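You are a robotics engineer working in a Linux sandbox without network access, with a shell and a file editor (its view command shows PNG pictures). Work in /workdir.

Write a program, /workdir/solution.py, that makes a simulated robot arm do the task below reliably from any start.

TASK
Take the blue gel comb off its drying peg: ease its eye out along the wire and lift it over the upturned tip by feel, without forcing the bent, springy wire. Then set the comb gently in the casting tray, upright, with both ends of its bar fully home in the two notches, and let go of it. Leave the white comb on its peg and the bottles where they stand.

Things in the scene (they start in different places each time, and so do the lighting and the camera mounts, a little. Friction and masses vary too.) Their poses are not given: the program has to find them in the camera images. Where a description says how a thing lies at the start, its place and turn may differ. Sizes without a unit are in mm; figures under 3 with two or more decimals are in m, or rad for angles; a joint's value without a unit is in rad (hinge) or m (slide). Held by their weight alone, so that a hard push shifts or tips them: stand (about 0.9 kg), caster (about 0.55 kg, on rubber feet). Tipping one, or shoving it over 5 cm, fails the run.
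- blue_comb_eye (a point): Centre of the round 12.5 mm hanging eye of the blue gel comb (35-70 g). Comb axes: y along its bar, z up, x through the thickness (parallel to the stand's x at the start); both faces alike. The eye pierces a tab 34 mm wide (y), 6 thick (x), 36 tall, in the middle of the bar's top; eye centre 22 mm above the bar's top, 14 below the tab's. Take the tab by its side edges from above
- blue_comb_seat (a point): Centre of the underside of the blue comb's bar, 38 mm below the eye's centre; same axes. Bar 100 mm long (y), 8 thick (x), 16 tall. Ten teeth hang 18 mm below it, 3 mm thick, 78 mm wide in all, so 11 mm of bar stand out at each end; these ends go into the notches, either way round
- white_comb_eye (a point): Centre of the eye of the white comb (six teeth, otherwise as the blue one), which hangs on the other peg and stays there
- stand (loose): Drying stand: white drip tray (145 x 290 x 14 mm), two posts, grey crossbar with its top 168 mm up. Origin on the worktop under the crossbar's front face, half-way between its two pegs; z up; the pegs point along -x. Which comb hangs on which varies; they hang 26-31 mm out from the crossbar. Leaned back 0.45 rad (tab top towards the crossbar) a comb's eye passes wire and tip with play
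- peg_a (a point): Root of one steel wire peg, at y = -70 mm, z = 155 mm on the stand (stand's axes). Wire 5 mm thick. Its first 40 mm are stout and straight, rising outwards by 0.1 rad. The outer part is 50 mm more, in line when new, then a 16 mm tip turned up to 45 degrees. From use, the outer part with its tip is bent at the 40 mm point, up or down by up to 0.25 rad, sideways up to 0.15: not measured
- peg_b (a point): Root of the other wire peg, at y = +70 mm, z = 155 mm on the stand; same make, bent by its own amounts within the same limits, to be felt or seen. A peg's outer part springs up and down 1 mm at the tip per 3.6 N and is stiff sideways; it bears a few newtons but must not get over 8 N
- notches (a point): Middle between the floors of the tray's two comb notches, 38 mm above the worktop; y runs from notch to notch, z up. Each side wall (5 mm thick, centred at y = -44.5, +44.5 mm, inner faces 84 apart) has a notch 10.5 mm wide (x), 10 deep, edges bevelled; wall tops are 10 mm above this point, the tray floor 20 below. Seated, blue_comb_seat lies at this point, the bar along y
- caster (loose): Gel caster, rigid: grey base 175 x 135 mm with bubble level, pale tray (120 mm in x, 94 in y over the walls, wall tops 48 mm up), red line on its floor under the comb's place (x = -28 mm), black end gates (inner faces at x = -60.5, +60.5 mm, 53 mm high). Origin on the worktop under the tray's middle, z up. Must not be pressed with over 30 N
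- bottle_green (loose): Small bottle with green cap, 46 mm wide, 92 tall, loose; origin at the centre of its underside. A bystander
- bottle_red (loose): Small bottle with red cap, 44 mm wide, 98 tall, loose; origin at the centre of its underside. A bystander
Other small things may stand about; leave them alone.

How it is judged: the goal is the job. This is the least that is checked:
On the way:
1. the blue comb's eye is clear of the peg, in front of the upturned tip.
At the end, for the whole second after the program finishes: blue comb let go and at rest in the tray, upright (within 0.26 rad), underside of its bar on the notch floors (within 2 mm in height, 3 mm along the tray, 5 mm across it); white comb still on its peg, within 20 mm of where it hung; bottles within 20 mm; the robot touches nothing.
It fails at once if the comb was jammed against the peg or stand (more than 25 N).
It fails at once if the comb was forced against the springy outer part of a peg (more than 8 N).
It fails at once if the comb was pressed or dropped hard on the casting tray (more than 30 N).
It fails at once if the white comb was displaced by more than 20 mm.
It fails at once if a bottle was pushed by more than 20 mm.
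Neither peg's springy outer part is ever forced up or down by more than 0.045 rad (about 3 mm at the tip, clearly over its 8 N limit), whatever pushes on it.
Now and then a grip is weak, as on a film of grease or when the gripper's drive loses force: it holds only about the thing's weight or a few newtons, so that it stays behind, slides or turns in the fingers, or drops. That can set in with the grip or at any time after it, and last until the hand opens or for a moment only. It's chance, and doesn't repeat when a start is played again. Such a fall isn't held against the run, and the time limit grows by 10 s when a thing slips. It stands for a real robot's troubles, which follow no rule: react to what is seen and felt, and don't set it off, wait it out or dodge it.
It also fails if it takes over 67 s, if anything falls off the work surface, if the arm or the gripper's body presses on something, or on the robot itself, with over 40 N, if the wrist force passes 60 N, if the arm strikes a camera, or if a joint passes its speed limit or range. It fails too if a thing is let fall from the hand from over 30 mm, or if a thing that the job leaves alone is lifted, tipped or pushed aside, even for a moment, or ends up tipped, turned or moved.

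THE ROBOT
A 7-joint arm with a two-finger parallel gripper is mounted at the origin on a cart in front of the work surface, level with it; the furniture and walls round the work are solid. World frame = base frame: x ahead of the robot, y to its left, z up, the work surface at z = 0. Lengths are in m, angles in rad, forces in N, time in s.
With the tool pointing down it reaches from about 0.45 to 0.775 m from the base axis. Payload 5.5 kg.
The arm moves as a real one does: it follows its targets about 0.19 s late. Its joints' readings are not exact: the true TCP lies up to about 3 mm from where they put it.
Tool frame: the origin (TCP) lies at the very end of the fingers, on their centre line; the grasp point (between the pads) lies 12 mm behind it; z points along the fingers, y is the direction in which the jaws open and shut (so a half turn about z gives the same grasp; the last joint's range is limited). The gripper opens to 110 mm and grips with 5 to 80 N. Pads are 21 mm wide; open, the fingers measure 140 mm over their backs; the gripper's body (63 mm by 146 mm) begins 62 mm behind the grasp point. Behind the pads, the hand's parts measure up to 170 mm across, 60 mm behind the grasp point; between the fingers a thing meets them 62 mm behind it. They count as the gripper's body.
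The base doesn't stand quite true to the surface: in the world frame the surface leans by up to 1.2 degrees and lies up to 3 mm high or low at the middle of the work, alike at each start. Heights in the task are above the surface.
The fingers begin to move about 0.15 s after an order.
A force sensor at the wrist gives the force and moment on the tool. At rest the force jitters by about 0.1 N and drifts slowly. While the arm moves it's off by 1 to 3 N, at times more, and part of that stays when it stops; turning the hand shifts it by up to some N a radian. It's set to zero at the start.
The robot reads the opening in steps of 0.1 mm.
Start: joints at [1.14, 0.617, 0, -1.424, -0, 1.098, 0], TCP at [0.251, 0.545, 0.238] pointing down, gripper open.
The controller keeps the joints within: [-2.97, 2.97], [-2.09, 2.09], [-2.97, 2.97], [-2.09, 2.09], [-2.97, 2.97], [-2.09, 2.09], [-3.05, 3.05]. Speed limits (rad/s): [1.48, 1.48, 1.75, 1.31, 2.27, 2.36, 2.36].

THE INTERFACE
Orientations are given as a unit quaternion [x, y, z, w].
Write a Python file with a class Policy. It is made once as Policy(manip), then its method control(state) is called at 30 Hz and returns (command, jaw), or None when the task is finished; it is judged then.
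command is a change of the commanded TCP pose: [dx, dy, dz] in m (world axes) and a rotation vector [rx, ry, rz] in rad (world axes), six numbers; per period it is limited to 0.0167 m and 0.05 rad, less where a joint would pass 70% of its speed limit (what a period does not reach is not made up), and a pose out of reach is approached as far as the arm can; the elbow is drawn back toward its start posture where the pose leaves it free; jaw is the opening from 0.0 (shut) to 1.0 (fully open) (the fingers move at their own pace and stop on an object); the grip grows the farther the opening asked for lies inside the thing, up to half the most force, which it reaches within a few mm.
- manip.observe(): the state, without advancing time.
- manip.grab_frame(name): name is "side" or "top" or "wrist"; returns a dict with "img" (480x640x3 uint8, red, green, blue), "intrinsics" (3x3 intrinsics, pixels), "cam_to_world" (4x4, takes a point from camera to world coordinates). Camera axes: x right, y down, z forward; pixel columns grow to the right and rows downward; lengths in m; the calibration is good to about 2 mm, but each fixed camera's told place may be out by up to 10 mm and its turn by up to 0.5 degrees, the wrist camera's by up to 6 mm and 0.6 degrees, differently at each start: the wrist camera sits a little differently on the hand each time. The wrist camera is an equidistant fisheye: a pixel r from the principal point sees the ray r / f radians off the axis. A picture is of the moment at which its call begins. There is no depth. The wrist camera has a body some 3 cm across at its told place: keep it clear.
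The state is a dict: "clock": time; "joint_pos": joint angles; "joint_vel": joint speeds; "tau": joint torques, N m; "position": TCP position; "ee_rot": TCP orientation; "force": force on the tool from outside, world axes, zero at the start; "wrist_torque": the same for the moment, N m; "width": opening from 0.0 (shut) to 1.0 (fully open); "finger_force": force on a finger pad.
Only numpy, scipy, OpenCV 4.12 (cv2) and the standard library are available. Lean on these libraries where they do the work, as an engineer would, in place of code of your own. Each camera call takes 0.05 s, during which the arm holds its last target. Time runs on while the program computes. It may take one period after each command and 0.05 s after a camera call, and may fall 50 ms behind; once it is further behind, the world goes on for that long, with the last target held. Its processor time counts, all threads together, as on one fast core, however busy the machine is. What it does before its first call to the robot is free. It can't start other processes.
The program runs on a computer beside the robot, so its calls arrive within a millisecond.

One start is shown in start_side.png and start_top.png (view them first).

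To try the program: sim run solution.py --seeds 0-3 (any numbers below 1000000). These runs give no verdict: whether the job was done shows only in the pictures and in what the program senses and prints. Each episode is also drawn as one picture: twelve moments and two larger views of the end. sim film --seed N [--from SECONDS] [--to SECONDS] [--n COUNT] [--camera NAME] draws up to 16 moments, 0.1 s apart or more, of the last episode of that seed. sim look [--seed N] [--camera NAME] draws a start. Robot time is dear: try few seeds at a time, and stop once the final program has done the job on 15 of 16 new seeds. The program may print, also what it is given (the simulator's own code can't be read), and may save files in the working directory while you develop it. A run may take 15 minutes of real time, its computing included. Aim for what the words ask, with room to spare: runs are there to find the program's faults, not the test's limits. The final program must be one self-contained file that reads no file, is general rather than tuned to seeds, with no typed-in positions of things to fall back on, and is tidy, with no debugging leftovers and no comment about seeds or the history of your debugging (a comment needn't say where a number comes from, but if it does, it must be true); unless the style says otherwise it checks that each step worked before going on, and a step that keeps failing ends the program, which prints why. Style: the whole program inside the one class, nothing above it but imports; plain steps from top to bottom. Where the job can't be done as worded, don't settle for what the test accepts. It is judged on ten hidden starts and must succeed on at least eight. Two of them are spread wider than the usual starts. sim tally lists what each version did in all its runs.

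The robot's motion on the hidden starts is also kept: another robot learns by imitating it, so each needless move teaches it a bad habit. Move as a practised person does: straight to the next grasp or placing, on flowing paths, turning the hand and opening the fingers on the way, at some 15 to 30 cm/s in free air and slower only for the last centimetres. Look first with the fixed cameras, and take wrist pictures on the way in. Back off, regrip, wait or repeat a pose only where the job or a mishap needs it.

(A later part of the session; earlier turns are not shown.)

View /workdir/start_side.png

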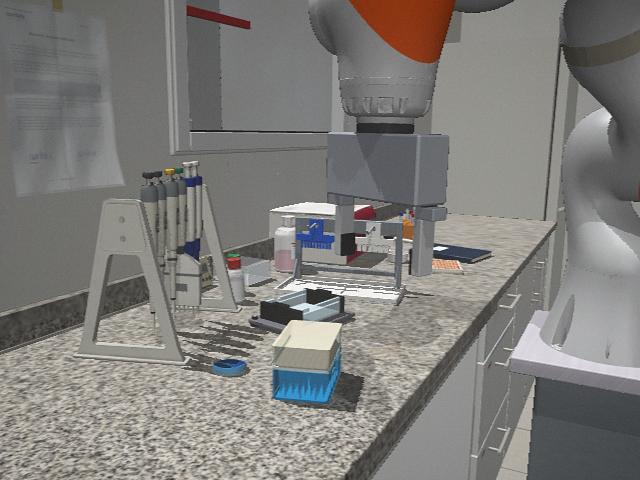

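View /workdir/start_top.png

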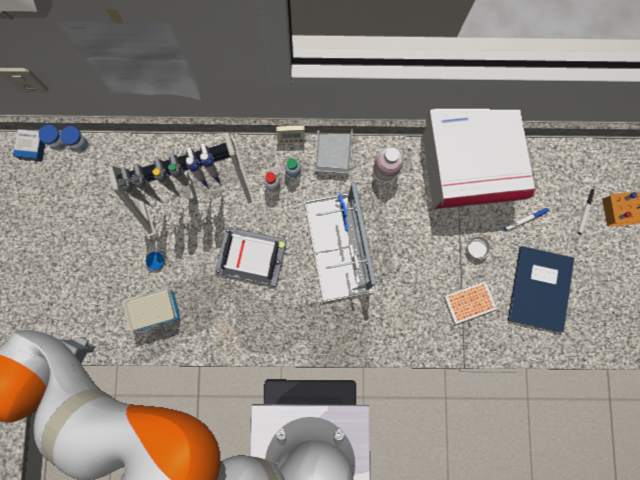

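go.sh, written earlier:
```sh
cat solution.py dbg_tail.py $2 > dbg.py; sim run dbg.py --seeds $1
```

```bash
cd /workdir && wc -l solution.py && sed -n 1,480p solution.py
```

```bash
cd /workdir && sed -n 481,1000p solution.py
```

```bash
cd /workdir && cat go.sh dbg_tail.py ed.py; ls; sim tally | tail -30
```

```text
947 solution.py
import itertools

import cv2
import numpy as np
from scipy.optimize import approx_fprime
from scipy.spatial.transform import Rotation


class Policy:
    """Takes the blue comb off its peg and seats it in the casting tray.

    `job` lists the steps; those that move the arm are generators that yield one command per
    period. Poses are 4x4 matrices. The comb's origin is its eye, the line's is the middle of the
    caster's red line, the peg's is the point of the wire where the comb hung at first.
    """

    # Shapes, as boxes [low corner, high corner] given in mm.
    COMB = 1e-3 * np.array([[[-3, -17, -22], [3, 17, 14]],             # tab
                            [[-4, -50, -38], [4, 50, -22]],            # bar
                            [[-1.5, -38, -56], [1.5, 38, -38]]])       # teeth
    COMB_ROUNDING = (0, 0.0015, 0)
    LINE = 1e-3 * np.array([[[-3.95, -40, 0], [3.95, 40, 0.2]]])
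    CASTER = 1e-3 * np.array([[[-32, 42, 0], [88, 47, 30]], [[-32, -47, 0], [88, -42, 30]],     # walls
                              [[-44, -50, 0], [-32, 50, 38]], [[88, -50, 0], [100, 50, 38]],    # gates
                              [[-60, -68, -18], [116, 68, -1]]])                                # base
    STAND = 1e-3 * np.array([[[-8, -215, -160], [50, 215, 15]]]        # frame, and pegs on either side of ours
                            + [[[-82, y - 16, -22], [0, y + 16, 42]] for y in (-140, 0, 140)])
    BOTTLE = 1e-3 * np.array([[[-28, -28, -100], [28, 28, 8]]])
    WRIST = 1e-3 * np.array([[[-33, -76, -160], [33, 76, -73]],        # gripper's body
                             [[-92, -4, -160], [-52, 36, -120]],       # camera
                             [[-52, -52, -220], [52, 52, -160]],       # flange
                             [[-75, -75, -360], [75, 75, -220]]])      # last link

    STROKE, OPEN, NARROW, SHUT, TAB = 0.110, 0.054, 0.042, 0.024, 0.034
    EYE_HANGING, EYE_PLAY, LINE_HEIGHT, EYE_OVER_LINE = 0.154, 0.00375, 0.018, 0.058
    STOUT_RISE, TIP_TURN, OUTER, TIP = 0.1, np.pi / 4 - 0.1, 0.050, 0.016
    HOVER = 0.012

    # The arm: each joint's axis and distance from the one before, and the limits.
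    AXES = np.array([(0, 0, 1), (0, 1, 0), (0, 0, 1), (0, -1, 0), (0, 0, 1), (0, 1, 0), (0, 0, 1)], float)
    LINKS, FLANGE, LAG = (0, 0.36, 0, 0.42, 0, 0.40, 0), 0.2835, 0.19
    RANGES = np.array([2.97, 2.09, 2.97, 2.09, 2.97, 2.09, 3.05])
    SPEEDS = np.array([1.48, 1.48, 1.75, 1.31, 2.27, 2.36, 2.36])

    # One Kalman filter estimates four poses and the wrist camera's delay; these are their places in its state.
    SLOTS = {"mount": slice(0, 6), "comb": slice(6, 12), "line": slice(12, 18), "held": slice(18, 24)}
    DELAY = 24

    def __init__(self, manip):
        self.manip = manip
        self.steps = self.job()
        self.force, self.zero = np.zeros(3), np.zeros(3)
        self.anchor, self.x, self.cov = {}, np.zeros(25), np.eye(25) * 0.008 ** 2
        self.opening, self.views, self.bend = self.STROKE, [], None

    def control(self, state):
        self.state = state
        self.force = self.force + 0.5 * (state["force"] - self.force)
        try:
            return next(self.steps, None)
        except RuntimeError as why:
            print("Stopped:", why)
            return None

    # ------------------------------------------------------------------ the job

    def job(self):
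        self.survey()
        hanging, grip, place = True, self.grip_at(0), self.seats()[0]
        for _ in range(6):
            yield from self.approach(grip, hanging)
            holding = yield from self.take_hold()
            if holding and hanging:
                holding = yield from self.ease_off()
            on_wire = hanging and not holding
            if holding:
                holding = yield from self.carry(place, hanging)
            if holding:
                yield from self.set_down(place)
            yield from self.let_go(rise=holding)
            yield from self.find_comb(on_wire)
            if self.is_home():
                return
            hanging = self.is_hanging()
            grip, place = (self.grip_on_wire(), self.seats()[0]) if hanging else self.choose_grip()
        raise RuntimeError("the comb is still not in the notches after six grips")

    def survey(self):
        """Finds comb, caster and bottles roughly from above, and the wrist camera's mount from the pads."""
        self.target = self.tool()
        top = self.manip.grab_frame("top")
        hsv = cv2.cvtColor(top["img"], cv2.COLOR_RGB2HSV)
        blue = cv2.inRange(hsv, (104, 90, 40), (118, 255, 255))
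        green = cv2.inRange(hsv, (60, 80, 40), (85, 255, 255))
        red = cv2.inRange(hsv, (0, 90, 40), (4, 255, 255)) | cv2.inRange(hsv, (176, 90, 40), (180, 255, 255))
        comb, comb_bar = self.find_bar(top, blue, self.EYE_HANGING - 0.014, 0.097, "blue comb")
        line, line_bar = self.find_bar(top, red, self.LINE_HEIGHT, 0.080, "red line")
        self.bottles = [cap for cap, size, _ in self.blobs(top, red | green, 0.095)
                        if 0.018 < size[0] and size[1] < 0.05]
        comb[2] = self.EYE_HANGING
        comb = self.upright(comb, comb_bar, comb - line)  # the pegs point to the caster's side
        line = self.upright(line, line_bar, comb[:3, 0])

        frame = self.snap()
        self.expect("mount", np.linalg.inv(frame["tool"]) @ frame["cam_to_world"], 0.004, 0.007)
        self.expect("comb", comb @ self.pose(turn=(0, 0.05, 0)), 0.005, (0.03, 0.04, 0.06))
        self.expect("line", line, 0.005, (0.012, 0.001, 0.05))  # so narrow a line does not show its pitch
        self.expect("held", np.eye(4), 0.005, 0.1)
        for axis in (0, 1):  # the top camera's error shifts both alike
            both = [self.SLOTS[name].start + axis for name in ("comb", "line")]
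            self.cov[np.ix_(both, both)] += 0.012 ** 2
        self.mount_seen = self.see("pads", frame, 26)

    def approach(self, grip, hanging):
        """Brings the open fingers round the tab, measuring caster, wire and comb on the way in."""
        first, seen = self.bend is None, []
        if not first:
            self.opening = self.OPEN if hanging else self.NARROW

        def goal():
            comb = self.where("comb")
            if hanging and not first:  # it may still be swinging
                comb[:3, :3] = self.peg[:3, :3]
            return comb @ grip

        def look():
            if self.in_view("comb"):
                self.views.append(self.snap())
                if first:
                    self.opening = self.OPEN  # wide open until now, so as not to hide the wire
                else:
                    self.loosen("comb", 0.001, 0.08 if hanging else 0.005)
                if self.see("comb", self.views[-1], 8 if "comb" in seen else 44 if first else 16):
                    seen.append("comb")
            elif first and self.in_view("comb", -0.07):  # the wire's tip comes into view before the comb
                self.views.append(self.snap())
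            elif first and seen.count("line") < 2 and self.in_view("line"):
                frame = self.snap()
                self.mount_seen |= self.see("pads", frame, 26)
                if self.see("line", frame, 40):
                    seen.append("line")

        def ready():
            return not first or (self.mount_seen and "comb" in seen)

        shift, turn = self.difference(self.target, goal())
        near = np.linalg.norm(shift) < 0.03 and np.linalg.norm(turn) < 0.8
        if hanging:
            if near:
                yield from self.glide(goal())
                look()
            else:
                yield from self.travel(goal, self.EYE_HANGING + 0.068, look, ready)
            yield from self.settle(goal)
        else:
            if not near:
                clear = self.way_out(goal())
                yield from self.travel(lambda: clear, max(self.target[2, 3], clear[2, 3]), look, ready)
            yield from self.glide(self.raised(goal(), 0.008))
            look()
            yield from self.lower(goal(), 0.008, 0)

    def take_hold(self):
        """Shuts the fingers on the tab and measures how the comb sits in them; says whether it is held firmly."""
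        self.zero, self.opening, began = self.force, self.SHUT, self.state["clock"]
        yield self.command(self.target)
        if self.bend is None:
            self.find_wire(self.views + [self.snap()])
        while not self.firm() and self.state["clock"] - began < 0.7:
            yield self.command(self.target)
        self.expect("held", np.linalg.inv(self.tool()) @ self.where("comb"), 0.0015, 0.02)
        return self.firm() and self.see_held(self.snap())

    def ease_off(self):
        """Leads the eye along the wire and over its tip; hangs the comb back if the grip gives way first."""
        held, looked = self.where("held"), self.state["clock"]
        lean = self.STOUT_RISE + self.bend[1] + self.TIP_TURN / 2  # half-way between the outer part and the tip
        if self.along_wire() > self.OUTER - 0.015:
            yield from self.follow_wire(self.along_wire(), lean)
        for command in self.follow_wire(self.OUTER + self.TIP + 0.012, lean):
            yield command
            slipping = not self.firm()
            if self.state["clock"] - looked > 0.3:
                looked = self.state["clock"]
                slipping |= not self.see_held(self.snap()) or self.moved(held, self.where("held"))
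            if slipping and self.along_wire() < self.OUTER + self.TIP - 0.002:
                break
        else:
            return True
        print("The grip gave way on the wire.")
        yield self.command(self.tool())
        if self.has_tab() and self.see_held(self.snap()) and self.along_wire() > 0.004 - self.bend[0]:
            for command in self.follow_wire(-self.bend[0], 0.05):  # on the outer part it would slide away
                yield command
                if not self.has_tab():
                    break
            yield from self.wait(self.LAG)
        return False

    def follow_wire(self, end, lean):
        """Moves the eye to `end` on the wire, slowing for and giving way to forces.

        The comb turns to `lean` on the part of the way that lies before the tip.
        """
        held = self.where("held")
        first, leaned = self.target @ held, self.peg @ self.pose(turn=(0, lean, 0))
        start = self.along_wire(first)
        off_centre = first[:3, 3] - self.on_wire(start)
        duration = max(abs(end - start) / self.wire_speed, np.linalg.norm(self.difference(first, leaned)[1]) / 0.5, 0.3)
        turn_from, turn_to = np.minimum((start, end), self.OUTER)
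        done, pace, give = 0.0, 0.0, np.zeros(3)
        began = last = self.state["clock"]
        while done < 1:
            now = self.state["clock"]
            dt, last = now - last, now
            if now - began > duration + 10:
                raise RuntimeError("the comb is stuck on the wire")
            force = self.force - self.zero
            load = np.linalg.norm(force)
            give += force / max(load, 1e-6) * np.clip(load - 1.5, 0, 3) * 0.003 * dt
            pace = min(pace + dt / 0.4, np.interp(load, [1.8, 3.5], [1, 0]))
            done = min(1, done + pace * dt / duration)
            s = start + (end - start) * done
            turned = (s - turn_from) / (turn_to - turn_from) if abs(turn_to - turn_from) > 0.01 else done
            comb = self.blend(first, leaned, self.ease(turned))
            comb[:3, 3] = self.on_wire(s) + give + off_centre * (1 - self.ease((now - began) / 0.5))
            yield self.command(comb @ np.linalg.inv(held))

    def carry(self, place, off_peg):
        """Carries the comb to just over its place, turning it on the way; says whether it is still held."""
        self.loosen("line", 0.002, (0.004, 0, 0.005))
        seen = {"held": True, "line": False}

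        def look():
            frame = self.snap()
            seen["held"] = self.see_held(frame)
            if self.in_view("line"):
                seen["line"] |= self.see("line", frame, 6 if seen["line"] else 20)

        def ready():
            return seen["held"] and (seen["line"] or not off_peg)

        if off_peg:
            cruise = max(self.target[2, 3] + 0.01, self.EYE_HANGING + 0.01)
            tip = self.on_wire(self.OUTER + self.TIP) - self.on_wire(self.OUTER)
            drift = tip / self.TIP * self.wire_speed  # the hand keeps the speed with which it left the tip
        else:
            cruise, drift = self.EYE_HANGING + 0.01, np.zeros(3)
            yield from self.glide(self.way_out(self.target))
        for command in self.travel(lambda: self.raised(self.tool_for(place), self.HOVER), cruise, look, ready, drift):
            yield command
            if not self.has_tab():
                print("The comb has dropped.")
                yield self.command(self.tool())
                return False
        return True

    def set_down(self, place):
        """Lowers the comb until it bears on the caster, and slides it down any bevel that it meets."""
        self.see_held(self.snap())
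        goal, gap = self.tool_for(place), self.HOVER
        for _ in range(5):
            yield from self.lower(goal, gap, -0.003)
            gap = self.target[2, 3] - goal[2, 3]
            if gap < 0.003 or not self.has_tab():
                return
            push = (self.force - self.zero)[:2]
            goal[:2, 3] = self.target[:2, 3] + 0.0008 * push / max(np.linalg.norm(push), 0.5)
            yield from self.glide(self.raised(goal, gap + 0.001))
            gap += 0.001

    def let_go(self, rise):
        """Opens the fingers and, if asked, rises clear of the comb."""
        self.expect("comb", self.tool() @ self.where("held"), 0.003, 0.1)
        self.opening, began = self.NARROW, self.state["clock"]
        while self.state["width"] * self.STROKE < self.TAB + 0.005:
            if self.state["clock"] - began > 2:
                raise RuntimeError("the fingers do not open")
            yield self.command(self.target)
        if rise:
            yield from self.glide(self.raised(self.target, 0.055))

    def find_comb(self, on_wire):
        """Measures where the comb has come to rest: where it was let go, along the wire, or on the bench."""
        for _ in range(6):
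            before = self.where("comb")
            self.expect("comb", before, 0.005, 0.15)
            if not self.see("comb", self.snap(), 30):
                break
            if self.is_home() or not self.moved(before, self.where("comb")):
                return
            yield from self.wait(0.15)
        lost_at = self.where("comb")[:3, 3]
        if on_wire:
            yield from self.go_to(self.raised(self.peg @ self.grip_at(0), 0.075))
            places = [self.on_wire(s) - (0, 0, self.EYE_PLAY) for s in np.arange(-0.03, 0.06, 0.012)]
            if self.best_fit([self.pose(place - self.peg[:3, 3]) @ self.peg for place in places], [self.snap()], 0.005, 0.1):
                return
        elif self.target[2, 3] < 0.13:
            yield from self.glide(self.way_out(self.target))
        over = self.upright((*lost_at[:2], 0.26), self.peg[:3, 1], self.peg[:3, 0]) @ self.grip_at(0)
        for spread in (0.04, 0.10):
            frames = []
            for side in (-1, 1):
                pose = over @ self.pose((0.02, side * spread, 0))
                pose[:2, 3] *= np.clip(np.hypot(*pose[:2, 3]), 0.43, 0.74) / np.hypot(*pose[:2, 3])
                yield from self.go_to(pose)
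                frames.append(self.snap())
            if self.best_fit(self.guess_attitudes(frames, lost_at), frames, 0.01, 0.25):
                return
        raise RuntimeError("the comb is nowhere to be seen")

    def is_home(self):
        """Whether the comb stands upright with both ends of its bar on the notch floors."""
        comb = np.linalg.inv(self.where("line") @ self.seats()[0]) @ self.where("comb")
        ends = self.apply(comb, np.array([[0, -0.0445, -0.038], [0, 0.0445, -0.038]]))
        misfit = np.abs(ends * [1, 0, 1] - [0, 0, -0.038]).max(0) + [0, abs(ends[:, 1].mean()), 0]
        return comb[2, 2] > np.cos(0.2) and (misfit < (0.003, 0.0045, 0.003)).all()

    def is_hanging(self):
        """Whether the comb is on its peg; if so, its pose is taken with x along the stand's."""
        comb = self.where("comb")
        if np.linalg.norm(self.on_wire(self.along_wire(comb)) - comb[:3, 3]) > 0.009:
            return False
        if comb[:3, 0] @ self.peg[:3, 0] < 0:
            self.expect("comb", comb @ self.pose(turn=(0, 0, np.pi)), 0.002, 0.05)
        return True

    def choose_grip(self):
        """A grip on a fallen comb, and a place for it: the notches, or else flat on the tray's walls.

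        A comb that lies flat can be stood up only by a hand that leans over its tab. Where there is no
        room for that, it is first laid on the walls. The wrist is kept as far as may be over the
        stretch between stand and caster, where nothing else stands.
        """
        comb, line = self.where("comb"), self.where("line")
        if comb[2, 0] > 0:  # both faces are alike: let x point down
            comb = comb @ self.pose(turn=(0, 0, np.pi))
            self.expect("comb", comb, 0.002, 0.03)

        def cost(tool, high):
            if tool[2, 2] > -0.66 or not self.is_free(tool, high):
                return np.inf
            stretch = np.linspace(self.peg[:2, 3], line[:2, 3], 20)
            return np.linalg.norm(stretch - (tool[:2, 3] - self.FLANGE * tool[:2, 2]), axis=1).min()

        def grips(angles):
            return [self.grip_at(-np.radians(angle)) @ self.pose(turn=(0, 0, spin))
                    for angle in angles for spin in (0, np.pi)]

        def place_cost(place, grip):
            return cost(line @ place @ grip, self.raised(line @ place @ grip, 0.05))

        flat = self.pose((0.027, 0, 0.034), (0, np.pi / 2, 0))
        rests = [self.pose((0.02, 0, 0)) @ flat, self.pose((0.054, 0, 0), (0, 0, np.pi)) @ flat]
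        places = [(seat, 0, 0) for seat in self.seats()]  # each with the cost of the grip to follow, and of the detour
        places += [(rest, min(0.3, *(place_cost(rest, grip) for grip in grips([45]))), 0.1)
                   for rest in rests if np.linalg.norm((line @ rest - comb)[:3, 3]) > 0.005]
        options = []
        for grip in grips((0, 20, 35, 45, 60, 75, 90, 105, 120, 135)):
            pick = comb @ grip
            pick_cost, turn = cost(pick, self.way_out(pick)), np.linalg.norm(self.difference(self.target, pick)[1])
            for place, later, detour in places if pick_cost < np.inf else []:
                costs = (pick_cost, place_cost(place, grip), later)
                options.append((max(costs) + 0.1 * sum(costs) + 0.01 * turn + detour, grip, place))
        total, grip, place = min(options, key=lambda option: option[0], default=(np.inf, None, None))
        if total == np.inf:
            raise RuntimeError("the comb has fallen where the hand cannot take it")
        return grip, place

    # ------------------------------------------------------------------ grips and places

    def grip_at(self, angle):
        """The tool's pose on the comb, leaning `angle` about the bar; a leaning pad's corner just spans the tab."""
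        grip = self.pose(turn=(0, angle, 0)) @ self.pose(turn=(np.pi, 0, 0))
        if abs(angle) < 0.5:
            grip[2, 3] = -0.017 + 0.0105 * abs(np.sin(angle))
        else:
            grip[:3, 3] = (0.002 - 0.0105 * abs(np.cos(angle)), 0, -0.004 - 0.007 * np.sin(2 * abs(angle)))
        return grip

    def grip_on_wire(self):
        """The grip on a hanging comb, set off outwards if the comb has slid up to the crossbar."""
        return self.pose((np.clip(self.along_wire(self.where("comb")) + 0.019, -0.007, 0), 0, 0)) @ self.grip_at(0)

    def seats(self):
        """The comb's two poses in the notches, in the line's frame."""
        return [self.pose((0, 0, self.EYE_OVER_LINE), (0, 0, turn)) for turn in (0, np.pi)]

    def tool_for(self, place):
        return self.where("line") @ place @ np.linalg.inv(self.where("held"))

    def way_out(self, tool):
        """A pose clear of the bench: straight up, or back along the fingers where a peg is in the way."""
        height = max(0.13 - tool[2, 3], 0.03)
        if self.is_free(tool, self.raised(tool, height)):
            return self.raised(tool, height)
        return self.raised(tool @ self.pose((0, 0, -height)), 0.02)

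    def is_free(self, low, high):
        """Whether the hand can move between two poses, and come down to the higher, without touching a thing."""
        hand = np.vstack([
            np.stack(np.meshgrid(*(np.linspace(a, b, 2 + int((b - a) / 0.022)) for a, b in box.T)), -1).reshape(-1, 3)
            for box in np.vstack([self.fingers(self.NARROW), self.WRIST])])
        top_error = self.x[self.SLOTS["line"]][:3]
        things = [(self.peg, self.STAND), (self.where("line"), self.CASTER)]
        things += [(self.pose(cap + top_error), self.BOTTLE) for cap in self.bottles]
        if (np.abs(self.joints_for(low)) > self.RANGES - 0.04).any():
            return False
        if self.apply(low, hand)[:, 2].min() < self.where("line")[2, 3] - self.LINE_HEIGHT - 0.006:
            return False
        for tool in [self.blend(low, high, share) for share in (0, 0.3, 0.6, 1)] + [self.raised(high, 0.05)]:
            for pose, boxes in things:
                points = self.apply(np.linalg.inv(pose) @ tool, hand)[:, None]
                if ((points > boxes[:, 0]) & (points < boxes[:, 1])).all(2).any():
                    return False
        return True

    def has_tab(self):
        return abs(self.state["width"] * self.STROKE - self.TAB) < 0.004

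    def firm(self):
        return self.has_tab() and self.state["finger_force"] > 25

    def moved(self, before, after):
        shift, turn = self.difference(before, after)
        return np.linalg.norm(shift) > 0.0015 or np.linalg.norm(turn) > 0.06

    # ------------------------------------------------------------------ moving

    def command(self, pose):
        """One period's command towards a tool pose, small enough for the controller to carry out in full."""
        step = np.concatenate(self.difference(self.target, pose))
        joints = self.state["joint_pos"] + self.LAG * self.state["joint_vel"]
        joint_step = np.linalg.pinv(self.arm(joints)[1]) @ step
        share = 1 / max(1, np.linalg.norm(step[:3]) / 0.014, np.linalg.norm(step[3:]) / 0.045,
                        np.abs(joint_step * 30 / (0.56 * self.SPEEDS)).max())
        self.target = self.blend(self.target, pose, share)
        return step * share, self.opening / self.STROKE

    def wait(self, duration):
        began = self.state["clock"]
        while self.state["clock"] - began < duration:
            yield self.command(self.target)

    def glide(self, pose):
        """A short straight move."""
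        start, began, done = self.target, self.state["clock"] - 1 / 30, 0
        shift, turn = self.difference(start, pose)
        duration = 0.3 + max(np.linalg.norm(shift) / 0.14, np.linalg.norm(turn) / 0.6)
        while done < 1:
            done = (self.state["clock"] - began) / duration
            yield self.command(self.blend(start, pose, self.ease(done)))

    def go_to(self, pose):
        yield from self.travel(lambda: pose, pose[2, 3], lambda: None, lambda: True)

    def travel(self, goal, cruise, look, ready, drift=np.zeros(3)):
        """Flows across at the cruising height and, once `ready`, down onto a goal that `look` keeps refining."""
        start, aim = self.target, goal()
        route, length, turn = self.route(start, aim)
        first_aim, across = aim, 0.5 + max(length / 0.23, turn / 0.8, 0.4)
        down, descent = 0.0, min(0.6 + abs(cruise - aim[2, 3]) / 0.11, 1.6)
        began = last = looked = self.state["clock"]
        while down < 1 or last - began < across:
            now = self.state["clock"]
            t, dt, last = now - began + 1 / 30, now - last, now
            if t > across - 0.55 and ready():
                down += dt / descent
            elif t > across + 6:
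                raise RuntimeError("the wrist camera does not find what the hand is going to")
            aim = self.blend(aim, goal(), min(1, dt / 0.15))
            share = self.ease(t / across)
            shift, turn = self.difference(first_aim, aim)
            pose = route(share)
            pose[:3, :3] = self.pose(turn=turn * share)[:3, :3] @ pose[:3, :3]
            pose[:2, 3] += shift[:2] * share
            pose[2, 3] = (start[2, 3] + (cruise - start[2, 3]) * self.ease(2 * t / across)
                          + (aim[2, 3] - cruise) * self.ease(down))
            pose[:3, 3] += drift * t * max(0, 1 - t / across) ** 2
```

```text
            yield self.command(pose)
            astray = (self.tool() - pose)[:2, 3] if t > across + 0.45 else np.zeros(2)
            if np.linalg.norm(astray) > 0.003:
                yield from self.settle(lambda: pose)
                last = self.state["clock"]
            else:
                self.target[:2, 3] += 0.07 * astray  # motion that the controller has left out is made up
            if self.state["clock"] - looked > 0.22 and (down < 0.9 or not ready()):
                looked = self.state["clock"]
                look()

    def route(self, start, end):
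        """A path between two poses, its length and its turn.

        It bows outwards only as far as the arm's least reach requires, and spins the hand the way
        round that the last joint allows.
        """
        shift = (end - start)[:3, 3] * [1, 1, 0]
        outward = (start + end)[:3, 3] * [1, 1, 0] / np.hypot(*(start + end)[:2, 3])
        least = min(0.46, np.hypot(*start[:2, 3]) - 0.005, np.hypot(*end[:2, 3]) - 0.005)

        def position(share, bow):
            return start[:3, 3] + shift * share + outward * bow * 4 * share * (1 - share)

        shares = np.linspace(0, 1, 30)[:, None]
        for bow in np.arange(0, 0.25, 0.005):
            if np.linalg.norm(position(shares, bow)[:, :2], axis=1).min() >= least:
                break
        swing = Rotation.align_vectors(end[:3, 2], start[:3, 2])[0].as_rotvec()
        spun = np.linalg.inv(self.pose(turn=swing) @ start) @ end
        spin = np.arctan2(spun[1, 0], spun[0, 0])
        joint_turn = self.joints_for(end) - self.state["joint_pos"]
        spin += 2 * np.pi * np.round((joint_turn[6] - joint_turn[0] - spin) / (2 * np.pi))

        def path(share):
            pose = self.pose(turn=swing * share) @ start @ self.pose(turn=(0, 0, spin * share))
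            pose[:3, 3] = position(share, bow)
            return pose

        length = np.linalg.norm(np.diff(position(shares, bow), axis=0), axis=1).sum()
        return path, length, np.hypot(spin, 1.5 * np.linalg.norm(swing))

    def settle(self, goal):
        """Lets the arm arrive at the goal, making up any motion that the controller has left out."""
        for _ in range(3):
            began = self.state["clock"]
            while self.state["clock"] - began < 0.8:
                if np.linalg.norm((self.tool() - goal())[:3, 3]) < 0.0008:
                    return
                yield self.command(goal())
            self.target = self.tool()
            yield from self.glide(goal())
        raise RuntimeError("the arm does not reach its goal")

    def lower(self, goal, gap, least):
        """Sinks from `gap` over the goal to `least`, or until something bears; gives way sideways."""
        give = np.zeros(3)
        began = last = sinking = self.state["clock"]
        self.zero = self.force
        while last - sinking < self.LAG:
            now = self.state["clock"]
            dt, last = now - last, now
            force = self.force - self.zero
            if now - began < 0.3:  # the sensor's error from the faster motion dies away
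                self.zero = self.zero + 0.3 * force
            if force[2] > (4 if now - began < 0.3 else 1.5):
                yield self.command(self.raised(self.tool(), 0.0004))
                return
            if gap > least:
                gap, sinking = gap - np.interp(gap, [0, 0.003, 0.01], [0.003, 0.009, 0.012]) * dt, now
            give[:2] += (force[:2] - np.clip(force[:2], -1.2, 1.2)) * 0.002 * dt
            yield self.command(self.pose(give) @ self.raised(goal, gap))

    def arm(self, joints):
        """The tool's pose and Jacobian."""
        pose, axes, origins = np.eye(4), [], []
        for axis, link, angle in zip(self.AXES, self.LINKS, joints):
            pose = pose @ self.pose((0, 0, link), axis * angle)
            axes.append(pose[:3, :3] @ axis)
            origins.append(pose[:3, 3])
        pose = pose @ self.pose((0, 0, self.FLANGE))
        return pose, np.hstack([np.cross(axes, pose[:3, 3] - origins), axes]).T

    def joints_for(self, tool):
        """Joint angles for a tool pose with the elbow up; the first is out of range if the pose is out of reach."""
        bearing = np.arctan2(tool[1, 3], tool[0, 3])
        joints = np.array([bearing, 0.7, 0, -1.5, 0, 0.9, bearing + np.pi - np.arctan2(tool[1, 0], tool[0, 0])])
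        for _ in range(20):
            pose, jacobian = self.arm(joints)
            error = np.concatenate(self.difference(pose, tool))
            if np.linalg.norm(error) < 1e-3:
                return (joints + np.pi) % (2 * np.pi) - np.pi
            step = np.linalg.pinv(jacobian * [1, 1, 0, 1, 1, 1, 1]) @ error
            joints += step / max(1, np.abs(step).max() / 0.5)
        return np.r_[np.pi, (joints[1:] + np.pi) % (2 * np.pi) - np.pi]

    # ------------------------------------------------------------------ the wire

    def wire_points(self, bends, s):
        """Centre-line points in the peg frame, for bends (knee's distance, up, sideways) and lengths s from the knee."""
        knee, up, side = np.atleast_2d(bends).T[:, :, None]

        def run(length, rise, swing):
            return length[..., None] * np.stack(
                [-np.cos(rise) * np.cos(swing), np.cos(rise) * np.sin(swing), np.sin(rise)], -1)

        return (run(knee + np.minimum(s, 0), self.STOUT_RISE, 0)
                + run(np.clip(s, 0, self.OUTER), self.STOUT_RISE + up, side)
                + run(np.maximum(s - self.OUTER, 0), self.STOUT_RISE + up + self.TIP_TURN, side))

    def on_wire(self, s):
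        """The eye's path: the wire's centre line with its corners rounded."""
        return self.apply(self.peg, self.wire_points(self.bend, s + np.array([-0.002, 0, 0.002]))[0].mean(0))

    def along_wire(self, comb=None):
        """How far past the knee the eye of a comb is, by default of the comb in the hand."""
        point = (self.tool() @ self.where("held") if comb is None else comb)[:3, 3]
        s = np.arange(-0.03, 0.09, 0.0005)
        return s[np.linalg.norm(self.apply(self.peg, self.wire_points(self.bend, s)[0]) - point, axis=1).argmin()]

    def find_wire(self, frames):
        """Finds the bend whose outline best follows the edges in the pictures taken on the way in."""
        comb = self.where("comb")
        self.peg = self.upright(self.apply(comb, np.array([0, 0, self.EYE_PLAY])), comb[:3, 1], comb[:3, 0])
        s = np.array([0.005, 0.015, 0.025, 0.035, 0.043, 0.05, 0.056, 0.061, 0.066])
        fan = np.linspace(-1.1, 1.1, 7)[:, None]
        views = []
        for frame in frames:
            log = cv2.GaussianBlur(np.log(frame["img"] + np.float32(10)), (0, 0), 0.7)
            tones = cv2.transform(log, np.array([[0, 1, 0], [0, -3, 3]], np.float32))
            gx, gy = (cv2.Sobel(tones, -1, *order, scale=1 / 8) for order in ((1, 0), (0, 1)))
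            tensor = np.dstack([p[..., 0] + p[..., 1] for p in (gx * gx - gy * gy, 2 * gx * gy, gx * gx + gy * gy)])
            for finger in self.silhouette(self.fingers(frame["opening"]), np.linalg.inv(self.where("mount"))):
                cv2.fillConvexPoly(tensor, finger, (0, 0, 0))
            views.append((np.linalg.inv(self.exposed_at(frame, self.x) @ self.where("mount")) @ self.peg, tensor))

        def score(bends, views):
            wires, total = self.wire_points(bends, s), 0
            for to_camera, tensor in views:
                points = self.apply(to_camera, wires)
                centre = self.project(points)
                radius = self.K[0, 0] * 0.0025 / np.linalg.norm(points, axis=-1, keepdims=True)
                along = centre[:, 5:6] - centre[:, :1]
                along /= np.linalg.norm(along, axis=-1, keepdims=True)
                across = along[..., ::-1] * [1, -1]
                normal = np.hstack([across.repeat(8, 1), -across.repeat(8, 1), along * np.cos(fan) + across * np.sin(fan)])
                at = np.r_[1:9, 1:9, [8] * len(fan)]
                a, b, power = self.sample(tensor, centre[:, at] + radius[:, at] * normal).transpose(2, 0, 1)
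                agree = (a * (normal[..., 0] ** 2 - normal[..., 1] ** 2) + 2 * b * normal[..., 0] * normal[..., 1])
                total += (agree / (power + 0.03 * np.sqrt(power) + 1e-6)).mean(1)
            return total / len(views)

        self.bend = np.array([0.0115, 0, 0])
        for spans, counts in (((0.003, 0.27, 0.17), (5, 28, 21)), ((0.0013, 0.03, 0.015), (7, 9, 7)),
                              ((0.0004, 0.008, 0.005), (5, 5, 5))):
            grid = self.bend + list(itertools.product(*(np.linspace(-h, h, n) for h, n in zip(spans, counts))))
            grid = grid.clip((0.0086, -0.265, -0.165), (0.0144, 0.265, 0.165))
            self.bend = grid[score(grid, views).argmax()]
        trust = score(self.bend, views[-4:])[0]
        self.wire_speed = np.interp(trust, [0.4, 0.6], [0.01, 0.035])  # a doubtful fit is left to feel

    # ------------------------------------------------------------------ seeing

    def blobs(self, frame, mask, height):
        """Middle, size and direction of each blob that the top camera sees over the bench, taken at this height."""
        _, labels, stats, _ = cv2.connectedComponentsWithStats(cv2.morphologyEx(mask, cv2.MORPH_CLOSE, np.ones((3, 3))))
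        camera = frame["cam_to_world"]
        for label in np.flatnonzero(stats[1:, cv2.CC_STAT_AREA] >= 25) + 1:
            v, u = np.nonzero(labels == label)
            rays = np.c_[u, v, np.ones(len(u))] @ (camera[:3, :3] @ np.linalg.inv(frame["intrinsics"])).T
            points = camera[:3, 3] + rays * (height - camera[2, 3]) / rays[:, 2:]
            spread, axes = np.linalg.eigh(np.cov(points[:, :2].T))
            middle = points.mean(0)
            if middle[0] > 0.28 and np.hypot(*middle[:2]) < 0.82:
                yield middle, np.sqrt(12 * np.abs(spread)), np.r_[axes[:, 1], 0]

    def find_bar(self, frame, mask, height, length, what):
        """Middle and direction of the blob that is most like a thin bar of this length."""
        found = [(np.abs(size - (0.009, length)).sum(), middle, direction)
                 for middle, size, direction in self.blobs(frame, mask, height)]
        misfit, middle, direction = min(found, key=lambda item: item[0], default=(1, None, None))
        if misfit > 0.035:
            raise RuntimeError(f"the top camera does not show the {what}")
        return middle, direction

    def snap(self):
        """A wrist picture, with the tool's pose, velocity and opening at that moment."""
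        self.state = self.manip.observe()
        velocity = self.arm(self.state["joint_pos"])[1] @ self.state["joint_vel"]
        frame = dict(self.manip.grab_frame("wrist"), tool=self.tool(), velocity=velocity,
                     opening=self.state["width"] * self.STROKE)
        self.K = frame["intrinsics"]
        return frame

    def exposed_at(self, frame, x):
        """The tool's pose in the middle of a picture's exposure."""
        moved = -frame["velocity"] * x[self.DELAY]
        pose = self.pose(turn=moved[3:]) @ frame["tool"]
        pose[:3, 3] = frame["tool"][:3, 3] + moved[:3]
        return pose

    def expect(self, name, pose, shift, turn):
        """Starts the estimate of a pose afresh, with these standard deviations."""
        slot = self.SLOTS[name]
        self.anchor[name], self.x[slot] = pose, 0
        self.cov[slot, :] = self.cov[:, slot] = 0
        self.loosen(name, shift, turn)

    def loosen(self, name, shift, turn):
        slot = self.SLOTS[name]
        self.cov[slot, slot] += np.diag(np.r_[np.ones(3) * shift, np.ones(3) * turn] ** 2)

    def where(self, name, x=None):
        """An estimated pose: "mount" and "held" in the tool's frame, "comb" and "line" in the world."""
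        change = (self.x if x is None else x)[self.SLOTS[name]]
        pose = self.anchor[name] @ self.pose(turn=change[3:])
        pose[:3, 3] += change[:3]
        return pose

    def in_view(self, name, ahead=0):
        """Whether the comb or line, or a place `ahead` of it, lies in the part of the picture that the hand leaves free."""
        to_camera = np.linalg.inv(self.tool() @ self.where("mount")) @ self.where(name)
        ends = self.project(self.apply(to_camera, np.array([[ahead, -0.045, 0], [ahead, 0.045, 0]])))
        return ((ends > (15, 15)) & (ends < (625, 385 if name == "comb" else 285))).all()

    def see_held(self, frame):
        """Measures the comb in the hand, also if it has slid or swung in the fingers; says whether it is there."""
        held = self.where("held")
        self.loosen("held", 0.001, 0.02)
        if self.see("held", frame, 6) and self.quality > 0.55:
            return True
        fits = []
        for swing, slide in itertools.product((0, -0.3, 0.3, -0.6, 0.6), (0, -0.015)):
            self.expect("held", held @ self.pose((0, 0, slide), (0, swing, 0)), 0.005, 0.15)
            if self.see("held", frame, 24):
                fits.append((self.quality, self.where("held")))
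                if self.quality > 0.55:
                    break
        self.expect("held", max(fits, key=lambda fit: fit[0])[1] if fits else held, 0.001, 0.02)
        return bool(fits)

    def guess_attitudes(self, frames, near):
        """The poses of the comb that best cover the blue patch in two wrist pictures taken some way apart."""
        cameras = [frame["tool"] @ self.where("mount") for frame in frames]
        patches, rays = [], []
        for frame, camera in zip(frames, cameras):
            blue = self.is_blue(frame["img"]).astype(np.uint8)
            count, labels, stats, middles = cv2.connectedComponentsWithStats(
                cv2.morphologyEx(blue, cv2.MORPH_CLOSE, np.ones((13, 13))))
            if count < 2:
                return []
            expected = self.project(self.apply(np.linalg.inv(camera), near * [1, 1, 0]))
            merit = np.minimum(stats[:, cv2.CC_STAT_AREA], 2500) / (60 + np.linalg.norm(middles - expected, axis=1))
            label = merit[1:].argmax() + 1
            offset = (middles[label] - self.K[:2, 2]) / self.K.diagonal()[:2]
            angle = np.linalg.norm(offset)
            rays.append(camera[:3, :3] @ np.r_[offset * np.sinc(angle / np.pi), np.cos(angle)])
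            patch = cv2.getRectSubPix((labels == label).astype(np.uint8), (241, 241), middles[label].round())
            patches.append((np.linalg.inv(camera), np.int32(middles[label].round() - 120), patch))
        depths = np.linalg.lstsq(np.c_[rays[0], -rays[1]], (cameras[1] - cameras[0])[:3, 3], rcond=None)[0]
        middle = cameras[0][:3, 3] + np.clip(depths[0], 0.15, cameras[0][2, 3] / -rays[0][2]) * rays[0]

        def overlap(pose):
            total = 0
            for to_camera, origin, patch in patches:
                drawn = np.zeros_like(patch)
                for polygon in self.silhouette(self.COMB, to_camera @ pose):
                    cv2.fillConvexPoly(drawn, polygon - origin, 1)
                total += np.count_nonzero(drawn & patch) / np.count_nonzero(drawn | patch)
            return total

        attitudes = list(itertools.product(range(0, 360, 15), (0, -25, 25), (90, 65, 115, 35, 5)))
        guesses = [self.pose(middle, turn) @ self.pose((0, 0, 0.025))
                   for turn in Rotation.from_euler("ZXY", attitudes, degrees=True).as_rotvec()]
        return sorted(guesses, key=overlap)[-8:]

    def best_fit(self, guesses, frames, shift, turn):
        """Fits the comb from each guess and keeps the best; says whether that is a good one."""
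        fits, kept = [(0, self.where("comb"))], (self.x.copy(), self.cov.copy())
        for guess in guesses:
            for _ in range(3):
                self.expect("comb", guess, shift, turn)
                quality = np.mean([self.see("comb", frame, 12, 0.2) * self.quality for frame in frames])
                guess = self.where("comb")
                self.x, self.cov = kept[0].copy(), kept[1].copy()
                if not quality:
                    break
            fits.append((quality, guess))
        quality, best = max(fits, key=lambda fit: fit[0])
        self.expect("comb", best, 0.002, 0.03)
        return quality > 0.4

    @staticmethod
    def is_blue(colours):
        return (colours[..., 2] > 1.17 * colours[..., 1] + 4) & (colours[..., 2] > 1.3 * colours[..., 0] + 7)

    @staticmethod
    def is_red(colours):
        return colours[..., 0] > 1.5 * np.maximum(colours[..., 1], colours[..., 2]) + 10

    def edge_between(self, name, inner, outer):
        """How far two colours, from 0 to 1, look like the inside and the outside of a thing's edge."""
        if name == "pads":  # darker than what lies next to them, even under glare
            ratio = (inner[..., 1] + 2) / (outer[..., 1] + 1)
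            return (ratio < 0.85) * np.minimum(1, 2 * (1 - ratio)) * np.interp(inner[..., 1], (35, 90), (1, 0))
        coloured = self.is_red if name == "line" else self.is_blue
        return 1.0 * (coloured(inner) & ~coloured(outer))

    @staticmethod
    def fingers(opening, thickness=0.016, width=0.0115, length=0.075):
        """Boxes for the two fingers, or with other sizes for their pads, in the tool's frame."""
        half = opening / 2 - 0.00025
        return np.array([[[-width, half, -length], [width, half + thickness, -0.0005]],
                         [[-width, -half - thickness, -length], [width, -half, -0.0005]]])

    def see(self, name, frame, search, least=0.4):
        """Fits a thing's outline to a wrist picture, as an iterated Kalman update; says whether it fitted."""
        image = frame["img"].astype(np.float32)
        on_hand = name in ("pads", "held")
        smear = np.linalg.norm(frame["velocity"][:2]) * (2 * abs(self.x[self.DELAY]) + 0.008)
        blur = 1 if on_hand else np.hypot(1, smear / 0.001)
        hand = np.vstack([self.fingers(frame["opening"]), self.WRIST[:1]])
        boxes, rounding = {"pads": (self.fingers(frame["opening"], 0.0029, 0.0105, 0.027), (0, 0)),
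                           "line": (self.LINE, (0,))}.get(name, (self.COMB, self.COMB_ROUNDING))

        def in_tool(x):
            pose = np.eye(4) if name == "pads" else self.where(name, x)
            return pose if on_hand else np.linalg.inv(self.exposed_at(frame, x)) @ pose

        def pixels(x, points):
            return self.project(self.apply(np.linalg.inv(self.where("mount", x)) @ in_tool(x), points))

        def misfit(x):
            return ((pixels(x, points[found]) - edge[found]) * normal[found]).sum(1)

        if not on_hand:
            self.loosen(name, 0.0001, 0.0005)  # the joints' readings err differently from place to place
        x, prior, self.quality = self.x.copy(), np.linalg.inv(self.cov), 0
        for wide, reach, tolerance in ((search, 12 if search > 20 else 6, 4), (0, 5, 1), (0, 2, 0.4)):
            eye = self.where("mount", x)[:3, 3]
            own_eye = self.apply(np.linalg.inv(in_tool(x)), eye)
            points, outward = self.outline(boxes, rounding, own_eye)
            at = pixels(x, points)
            free = ((at > 5) & (at < (635, 475))).all(1)
            if name != "pads":
                free &= ~self.hidden(hand, eye, self.apply(in_tool(x), points), 1)
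            if name == "line":
                free &= ~self.hidden(self.CASTER, own_eye, points, 1)
            if free.sum() < 20:
                return False
            points, outward, at = points[free], outward[free], at[free]
            normal = pixels(x, points + 1e-4 * outward) - at
            normal /= np.linalg.norm(normal, axis=1, keepdims=True)
            edge, found = self.find_edges(name, image, at, normal, wide, reach)
            if found.sum() < 12:
                return False
            slope, error, start = approx_fprime(x, misfit, 1e-6), misfit(x), x
            for step in range(4):
                left = (error + slope @ (x - start)) * (step > 0 or not wide)
                weight = 1 / (1 + (left / (tolerance * blur)) ** 2) / (0.5 * blur) ** 2
                information = prior + slope.T @ (weight[:, None] * slope)
                x = start - np.linalg.solve(information, slope.T @ (weight * error) + prior @ (start - self.x))
        self.quality = (np.abs(misfit(x)) < 0.7 * blur).sum() / len(points)
        if self.quality < least:
            return False
        self.x, self.cov = x, np.linalg.inv(information)
        return True

    def silhouette(self, boxes, to_camera):
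        """The polygon that each box covers in the picture."""
        corners = boxes[:, list(itertools.product((0, 1), repeat=3)), (0, 1, 2)]
        return [cv2.convexHull(np.int32(pixels.round())) for pixels in self.project(self.apply(to_camera, corners))]

    def outline(self, boxes, radii, eye):
        """Points on a shape's outline as seen from `eye`, and the outward direction at each."""
        points, outward, rounding = [], [], []
        for box, radius in zip(boxes, radii):
            for a, high_b, high_c in itertools.product(range(3), (0, 1), (0, 1)):
                b, c = (a + 1) % 3, (a + 2) % 3
                count = round((box[1, a] - box[0, a]) / 0.003)
                sign_b, sign_c = 2 * high_b - 1, 2 * high_c - 1
                front_b, front_c = sign_b * (eye[b] - box[high_b, b]), sign_c * (eye[c] - box[high_c, c])
                if count == 0 or front_b * front_c >= 0:
                    continue
                edge, normal = np.zeros((2, count, 3))
                edge[:, a] = box[0, a] + (np.arange(count) + 0.5) / count * (box[1, a] - box[0, a])
                edge[:, b], edge[:, c] = box[high_b, b], box[high_c, c]
                normal[:, [b, c]] = np.array([sign_b * abs(front_c), sign_c * abs(front_b)]) / np.hypot(front_b, front_c)
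                points.append(edge)
                outward.append(normal)
                rounding.append(radius * (np.abs(normal).sum(1, keepdims=True) - 1))
        points, outward, rounding = np.vstack(points), np.vstack(outward), np.vstack(rounding)
        free = ~self.hidden(boxes, eye, points + 0.0008 * outward, np.inf)
        return (points - rounding * outward)[free], outward[free]

    @staticmethod
    def hidden(boxes, eye, points, depth):
        """Which rays from `eye` meet a box before `depth` times the way to their point."""
        t = (boxes[:, :, None] - eye) / (points - eye + 1e-12)
        enter, leave = t.min(1).max(-1), t.max(1).min(-1)
        return ((enter < leave) & (enter < depth) & (leave > 0)).any(0)

    def find_edges(self, name, image, at, normal, wide, reach):
        """Shifts an outline by up to `wide` pixels onto the thing, then finds the edge along each normal."""
        if wide:
            steps = np.arange(-wide, wide + 1, 2)
            shifts = np.stack(np.meshgrid(steps, steps), -1).reshape(-1, 1, 2)
            inner, outer = (self.sample(image, (at + gap * normal)[::2] + shifts) for gap in (-2, 3))
            match = self.edge_between(name, inner, outer).sum(1) - 0.01 * np.linalg.norm(shifts, axis=(1, 2))
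            at = at + shifts[match.argmax()]
        t = np.arange(-reach - 2, reach + 2.1, 0.5)
        colours = self.sample(image, at[:, None] + t[:, None] * normal[:, None])
        tone = colours @ {"pads": (0, -1, 0), "line": (1, -1, 0)}.get(name, (-1, 0, 1))  # falls at the edge
        drop = (self.edge_between(name, colours[:, 1:-7], colours[:, 7:-1]) * (tone[:, 3:-5] - tone[:, 5:-3])
                / (1 + (t[4:-4] / reach) ** 2))
        best = drop.argmax(1)
        falls = np.maximum(-np.diff(np.take_along_axis(tone, best[:, None] + np.arange(1, 8), 1)), 1e-6)
        offset = t[best + 4] + falls @ np.linspace(-1.25, 1.25, 6) / falls.sum(1)
        return at + offset[:, None] * normal, drop.max(1) > 3

    def project(self, points):
        """Pixels of points given in the fisheye's frame."""
        r = np.hypot(points[..., 0], points[..., 1]) + 1e-12
        return points[..., :2] * (np.arctan2(r, points[..., 2]) / r)[..., None] * self.K.diagonal()[:2] + self.K[:2, 2]

    @staticmethod
    def sample(image, pixels):
        return cv2.remap(image, pixels.astype(np.float32), None, cv2.INTER_LINEAR)

    # ------------------------------------------------------------------ poses

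    def tool(self):
        return self.pose(self.state["position"], Rotation.from_quat(self.state["ee_rot"]).as_rotvec())

    @staticmethod
    def pose(shift=(0, 0, 0), turn=(0, 0, 0)):
        pose = np.eye(4)
        pose[:3, :3], pose[:3, 3] = cv2.Rodrigues(np.array(turn, float))[0], shift
        return pose

    def raised(self, pose, height):
        return self.pose((0, 0, height)) @ pose

    def upright(self, origin, bar, ahead):
        """A level pose with y along `bar` and x on the side of `ahead`."""
        x = np.cross(bar, (0, 0, 1))
        x = x * np.sign(x @ ahead)
        return self.pose(origin, (0, 0, np.arctan2(x[1], x[0])))

    @staticmethod
    def apply(pose, points):
        return points @ pose[:3, :3].T + pose[:3, 3]

    @staticmethod
    def difference(a, b):
        return b[:3, 3] - a[:3, 3], Rotation.from_matrix(b[:3, :3] @ a[:3, :3].T).as_rotvec()

    def blend(self, a, b, share):
        shift, turn = self.difference(a, b)
        pose = self.pose(turn=turn * share) @ a
        pose[:3, 3] = a[:3, 3] + shift * share
        return pose

    @staticmethod
    def ease(t):
        t = np.clip(t, 0, 1)
        return t * t * (3 - 2 * t)
```

```text
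cat solution.py dbg_tail.py $2 > dbg.py; sim run dbg.py --seeds $1

import pickle,time,traceback,inspect
Base=Policy
class Rec:
    def __init__(s,m,o): s.m=m;s.o=o
    def observe(s): return s.m.observe()
    def grab_frame(s,n):
        st=s.m.observe();f=s.m.grab_frame(n);s.o.frames.append((n,s.o.phase,st,f));return f
class Policy(Base):
    def __init__(s,m):
        np.set_printoptions(precision=3,suppress=True,linewidth=200)
        s.frames=[];s.log=[];s.ev=[];s.phase='';s.sees=[]
        super().__init__(Rec(m,s))
    def control(s,st):
        try: r=super().control(st)
        except Exception: print(traceback.format_exc()); r=None
        g=s.steps.gi_yieldfrom
        ph=g.__name__ if g is not None else s.phase
        if ph!=s.phase: s.ev.append(f"{ph}@{st['clock']:.1f}")
        s.phase=ph
        s.log.append((ph,st,s.target.copy(),getattr(s,'zero',np.zeros(3))))
        if r is None or ((st['clock']>66 or np.linalg.norm(st['force'])>18) and not hasattr(s,'rep')): s.rep=1;s.report(st)
        return r
    def see(s,name,frame,*a,**k):
        t=time.process_time();s.quality=-1;ok=super().see(name,frame,*a,**k)
        s.sees.append((round(s.state['clock'],2),s.phase,name,bool(ok),round(float(s.quality),2),time.process_time()-t,s.where('mount' if name=='pads' else name),len(s.frames)-1));return ok
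    def find_wire(s,fr):
        t=time.process_time();r=super().find_wire(fr);print('wire',s.bend,round(s.wire_speed,3),len(fr),'views',round(time.process_time()-t,3),'s')
        s.wdata=dict(views=fr,x=s.x.copy(),anchor=dict(s.anchor),K=s.K,bend=s.bend);return r
    def report(s,st):
        print(' '.join(s.ev),'end',round(st['clock'],1))
        for ph in ('take_hold','ease_off','carry','set_down','let_go'):
            F=[l[1]['force']-l[3] for l in s.log if l[0]==ph]
            if F: n=np.linalg.norm(F,axis=1);print(ph,'Fmax',n.max().round(1),end='; ')
        print('minfinger',round(min([l[1]['finger_force'] for l in s.log if l[0] in('ease_off','carry','set_down')]+[99])),'fails',[(a[0],a[2],a[4]) for a in s.sees if not a[3]][:12],'minq',{n:min(a[4] for a in s.sees if a[3] and a[2]==n) for n in {a[2] for a in s.sees if a[3]}},'maxcpu',round(max(a[5] for a in s.sees),3))
        E=np.linalg.inv(s.where('line'))@s.where('comb');print('final seat err mm',(Base.apply(E,np.array([0,0,-.038]))-[0,0,.02])*1000,Rotation.from_matrix(E[:3,:3]).as_rotvec())
        fn=f'/workdir/d/r{int(time.time()*1000)%10**8}.pkl';print(fn)
        pickle.dump(dict(frames=[(a,b,c,dict(f,img=f['img'] if i<24 or i>len(s.frames)-24 else f['img'][::2,::2].copy())) for i,(a,b,c,f) in enumerate(s.frames)][:105],log=s.log,sees=s.sees,w=getattr(s,'wdata',None)),open(fn,'wb'))
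def rep(*pairs,fn='/workdir/solution.py'):
    s=open(fn).read()
    for a,b in pairs:
        assert s.count(a)==1,(s.count(a),a)
        s=s.replace(a,b)
    open(fn,'w').write(s)
a.py
cg.py
cg2.py
d
dbg.py
dbg_tail.py
ed.py
edit1.py
go.sh
inj_bend.py
inj_drop.py
inj_lose.py
inj_off.py
inj_t.py
inj_truth.py
inj_wire.py
k.py
lag.py
m.png
m2.png
padtest.py
pics
probe.py
proto.py
proto2.py
rp.py
rp2.py
soltau.py
solution.py
start_side.png
start_top.png
t.py
tops
v.py
v1.py
v2.py
wr
wt.py
wt2.py
versions 1-11: 26 runs
version 12, dbg.py: 6 runs, on seeds 10-15; peak wrist force 10 N, highest fall 110 mm, largest shift of a thing to be left alone 0 mm
version 13, dbg.py: 1 runs, on seeds 13; peak wrist force 3 N, highest fall 136 mm, largest shift of a thing to be left alone 0 mm
version 14, dbg.py: 1 runs, on seeds 14; peak wrist force 4 N, highest fall 110 mm, largest shift of a thing to be left alone 0 mm
version 15, dbg.py: 1 runs, on seeds 10; peak wrist force 4 N, highest fall 66 mm, largest shift of a thing to be left alone 0 mm
version 16, dbg.py: 1 runs, on seeds 6; peak wrist force 4 N, highest fall 80 mm, largest shift of a thing to be left alone 0 mm
version 17, dbg.py: 1 runs, on seeds 13; peak wrist force 4 N, highest fall 128 mm, largest shift of a thing to be left alone 0 mm
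version 18, dbg.py: 1 runs, on seeds 16; peak wrist force 4 N, highest fall 114 mm, largest shift of a thing to be left alone 0 mm
version 19, dbg.py: 1 runs, on seeds 17; peak wrist force 4 N, highest fall 80 mm, largest shift of a thing to be left alone 0 mm
version 20, dbg.py: 1 runs, on seeds 17; peak wrist force 5 N, highest fall 75 mm, largest shift of a thing to be left alone 0 mm
version 21, dbg.py: 8 runs, on seeds 18-25; peak wrist force 9 N, highest fall 2 mm, largest shift of a thing to be left alone 0 mm
version 22, dbg.py: 1 runs, on seeds 19; peak wrist force 13 N, highest fall 0 mm, largest shift of a thing to be left alone 0 mm
version 23, dbg.py: 1 runs, on seeds 21; peak wrist force 6 N, highest fall 0 mm, largest shift of a thing to be left alone 0 mm
The program as it stands hasn't run.
```

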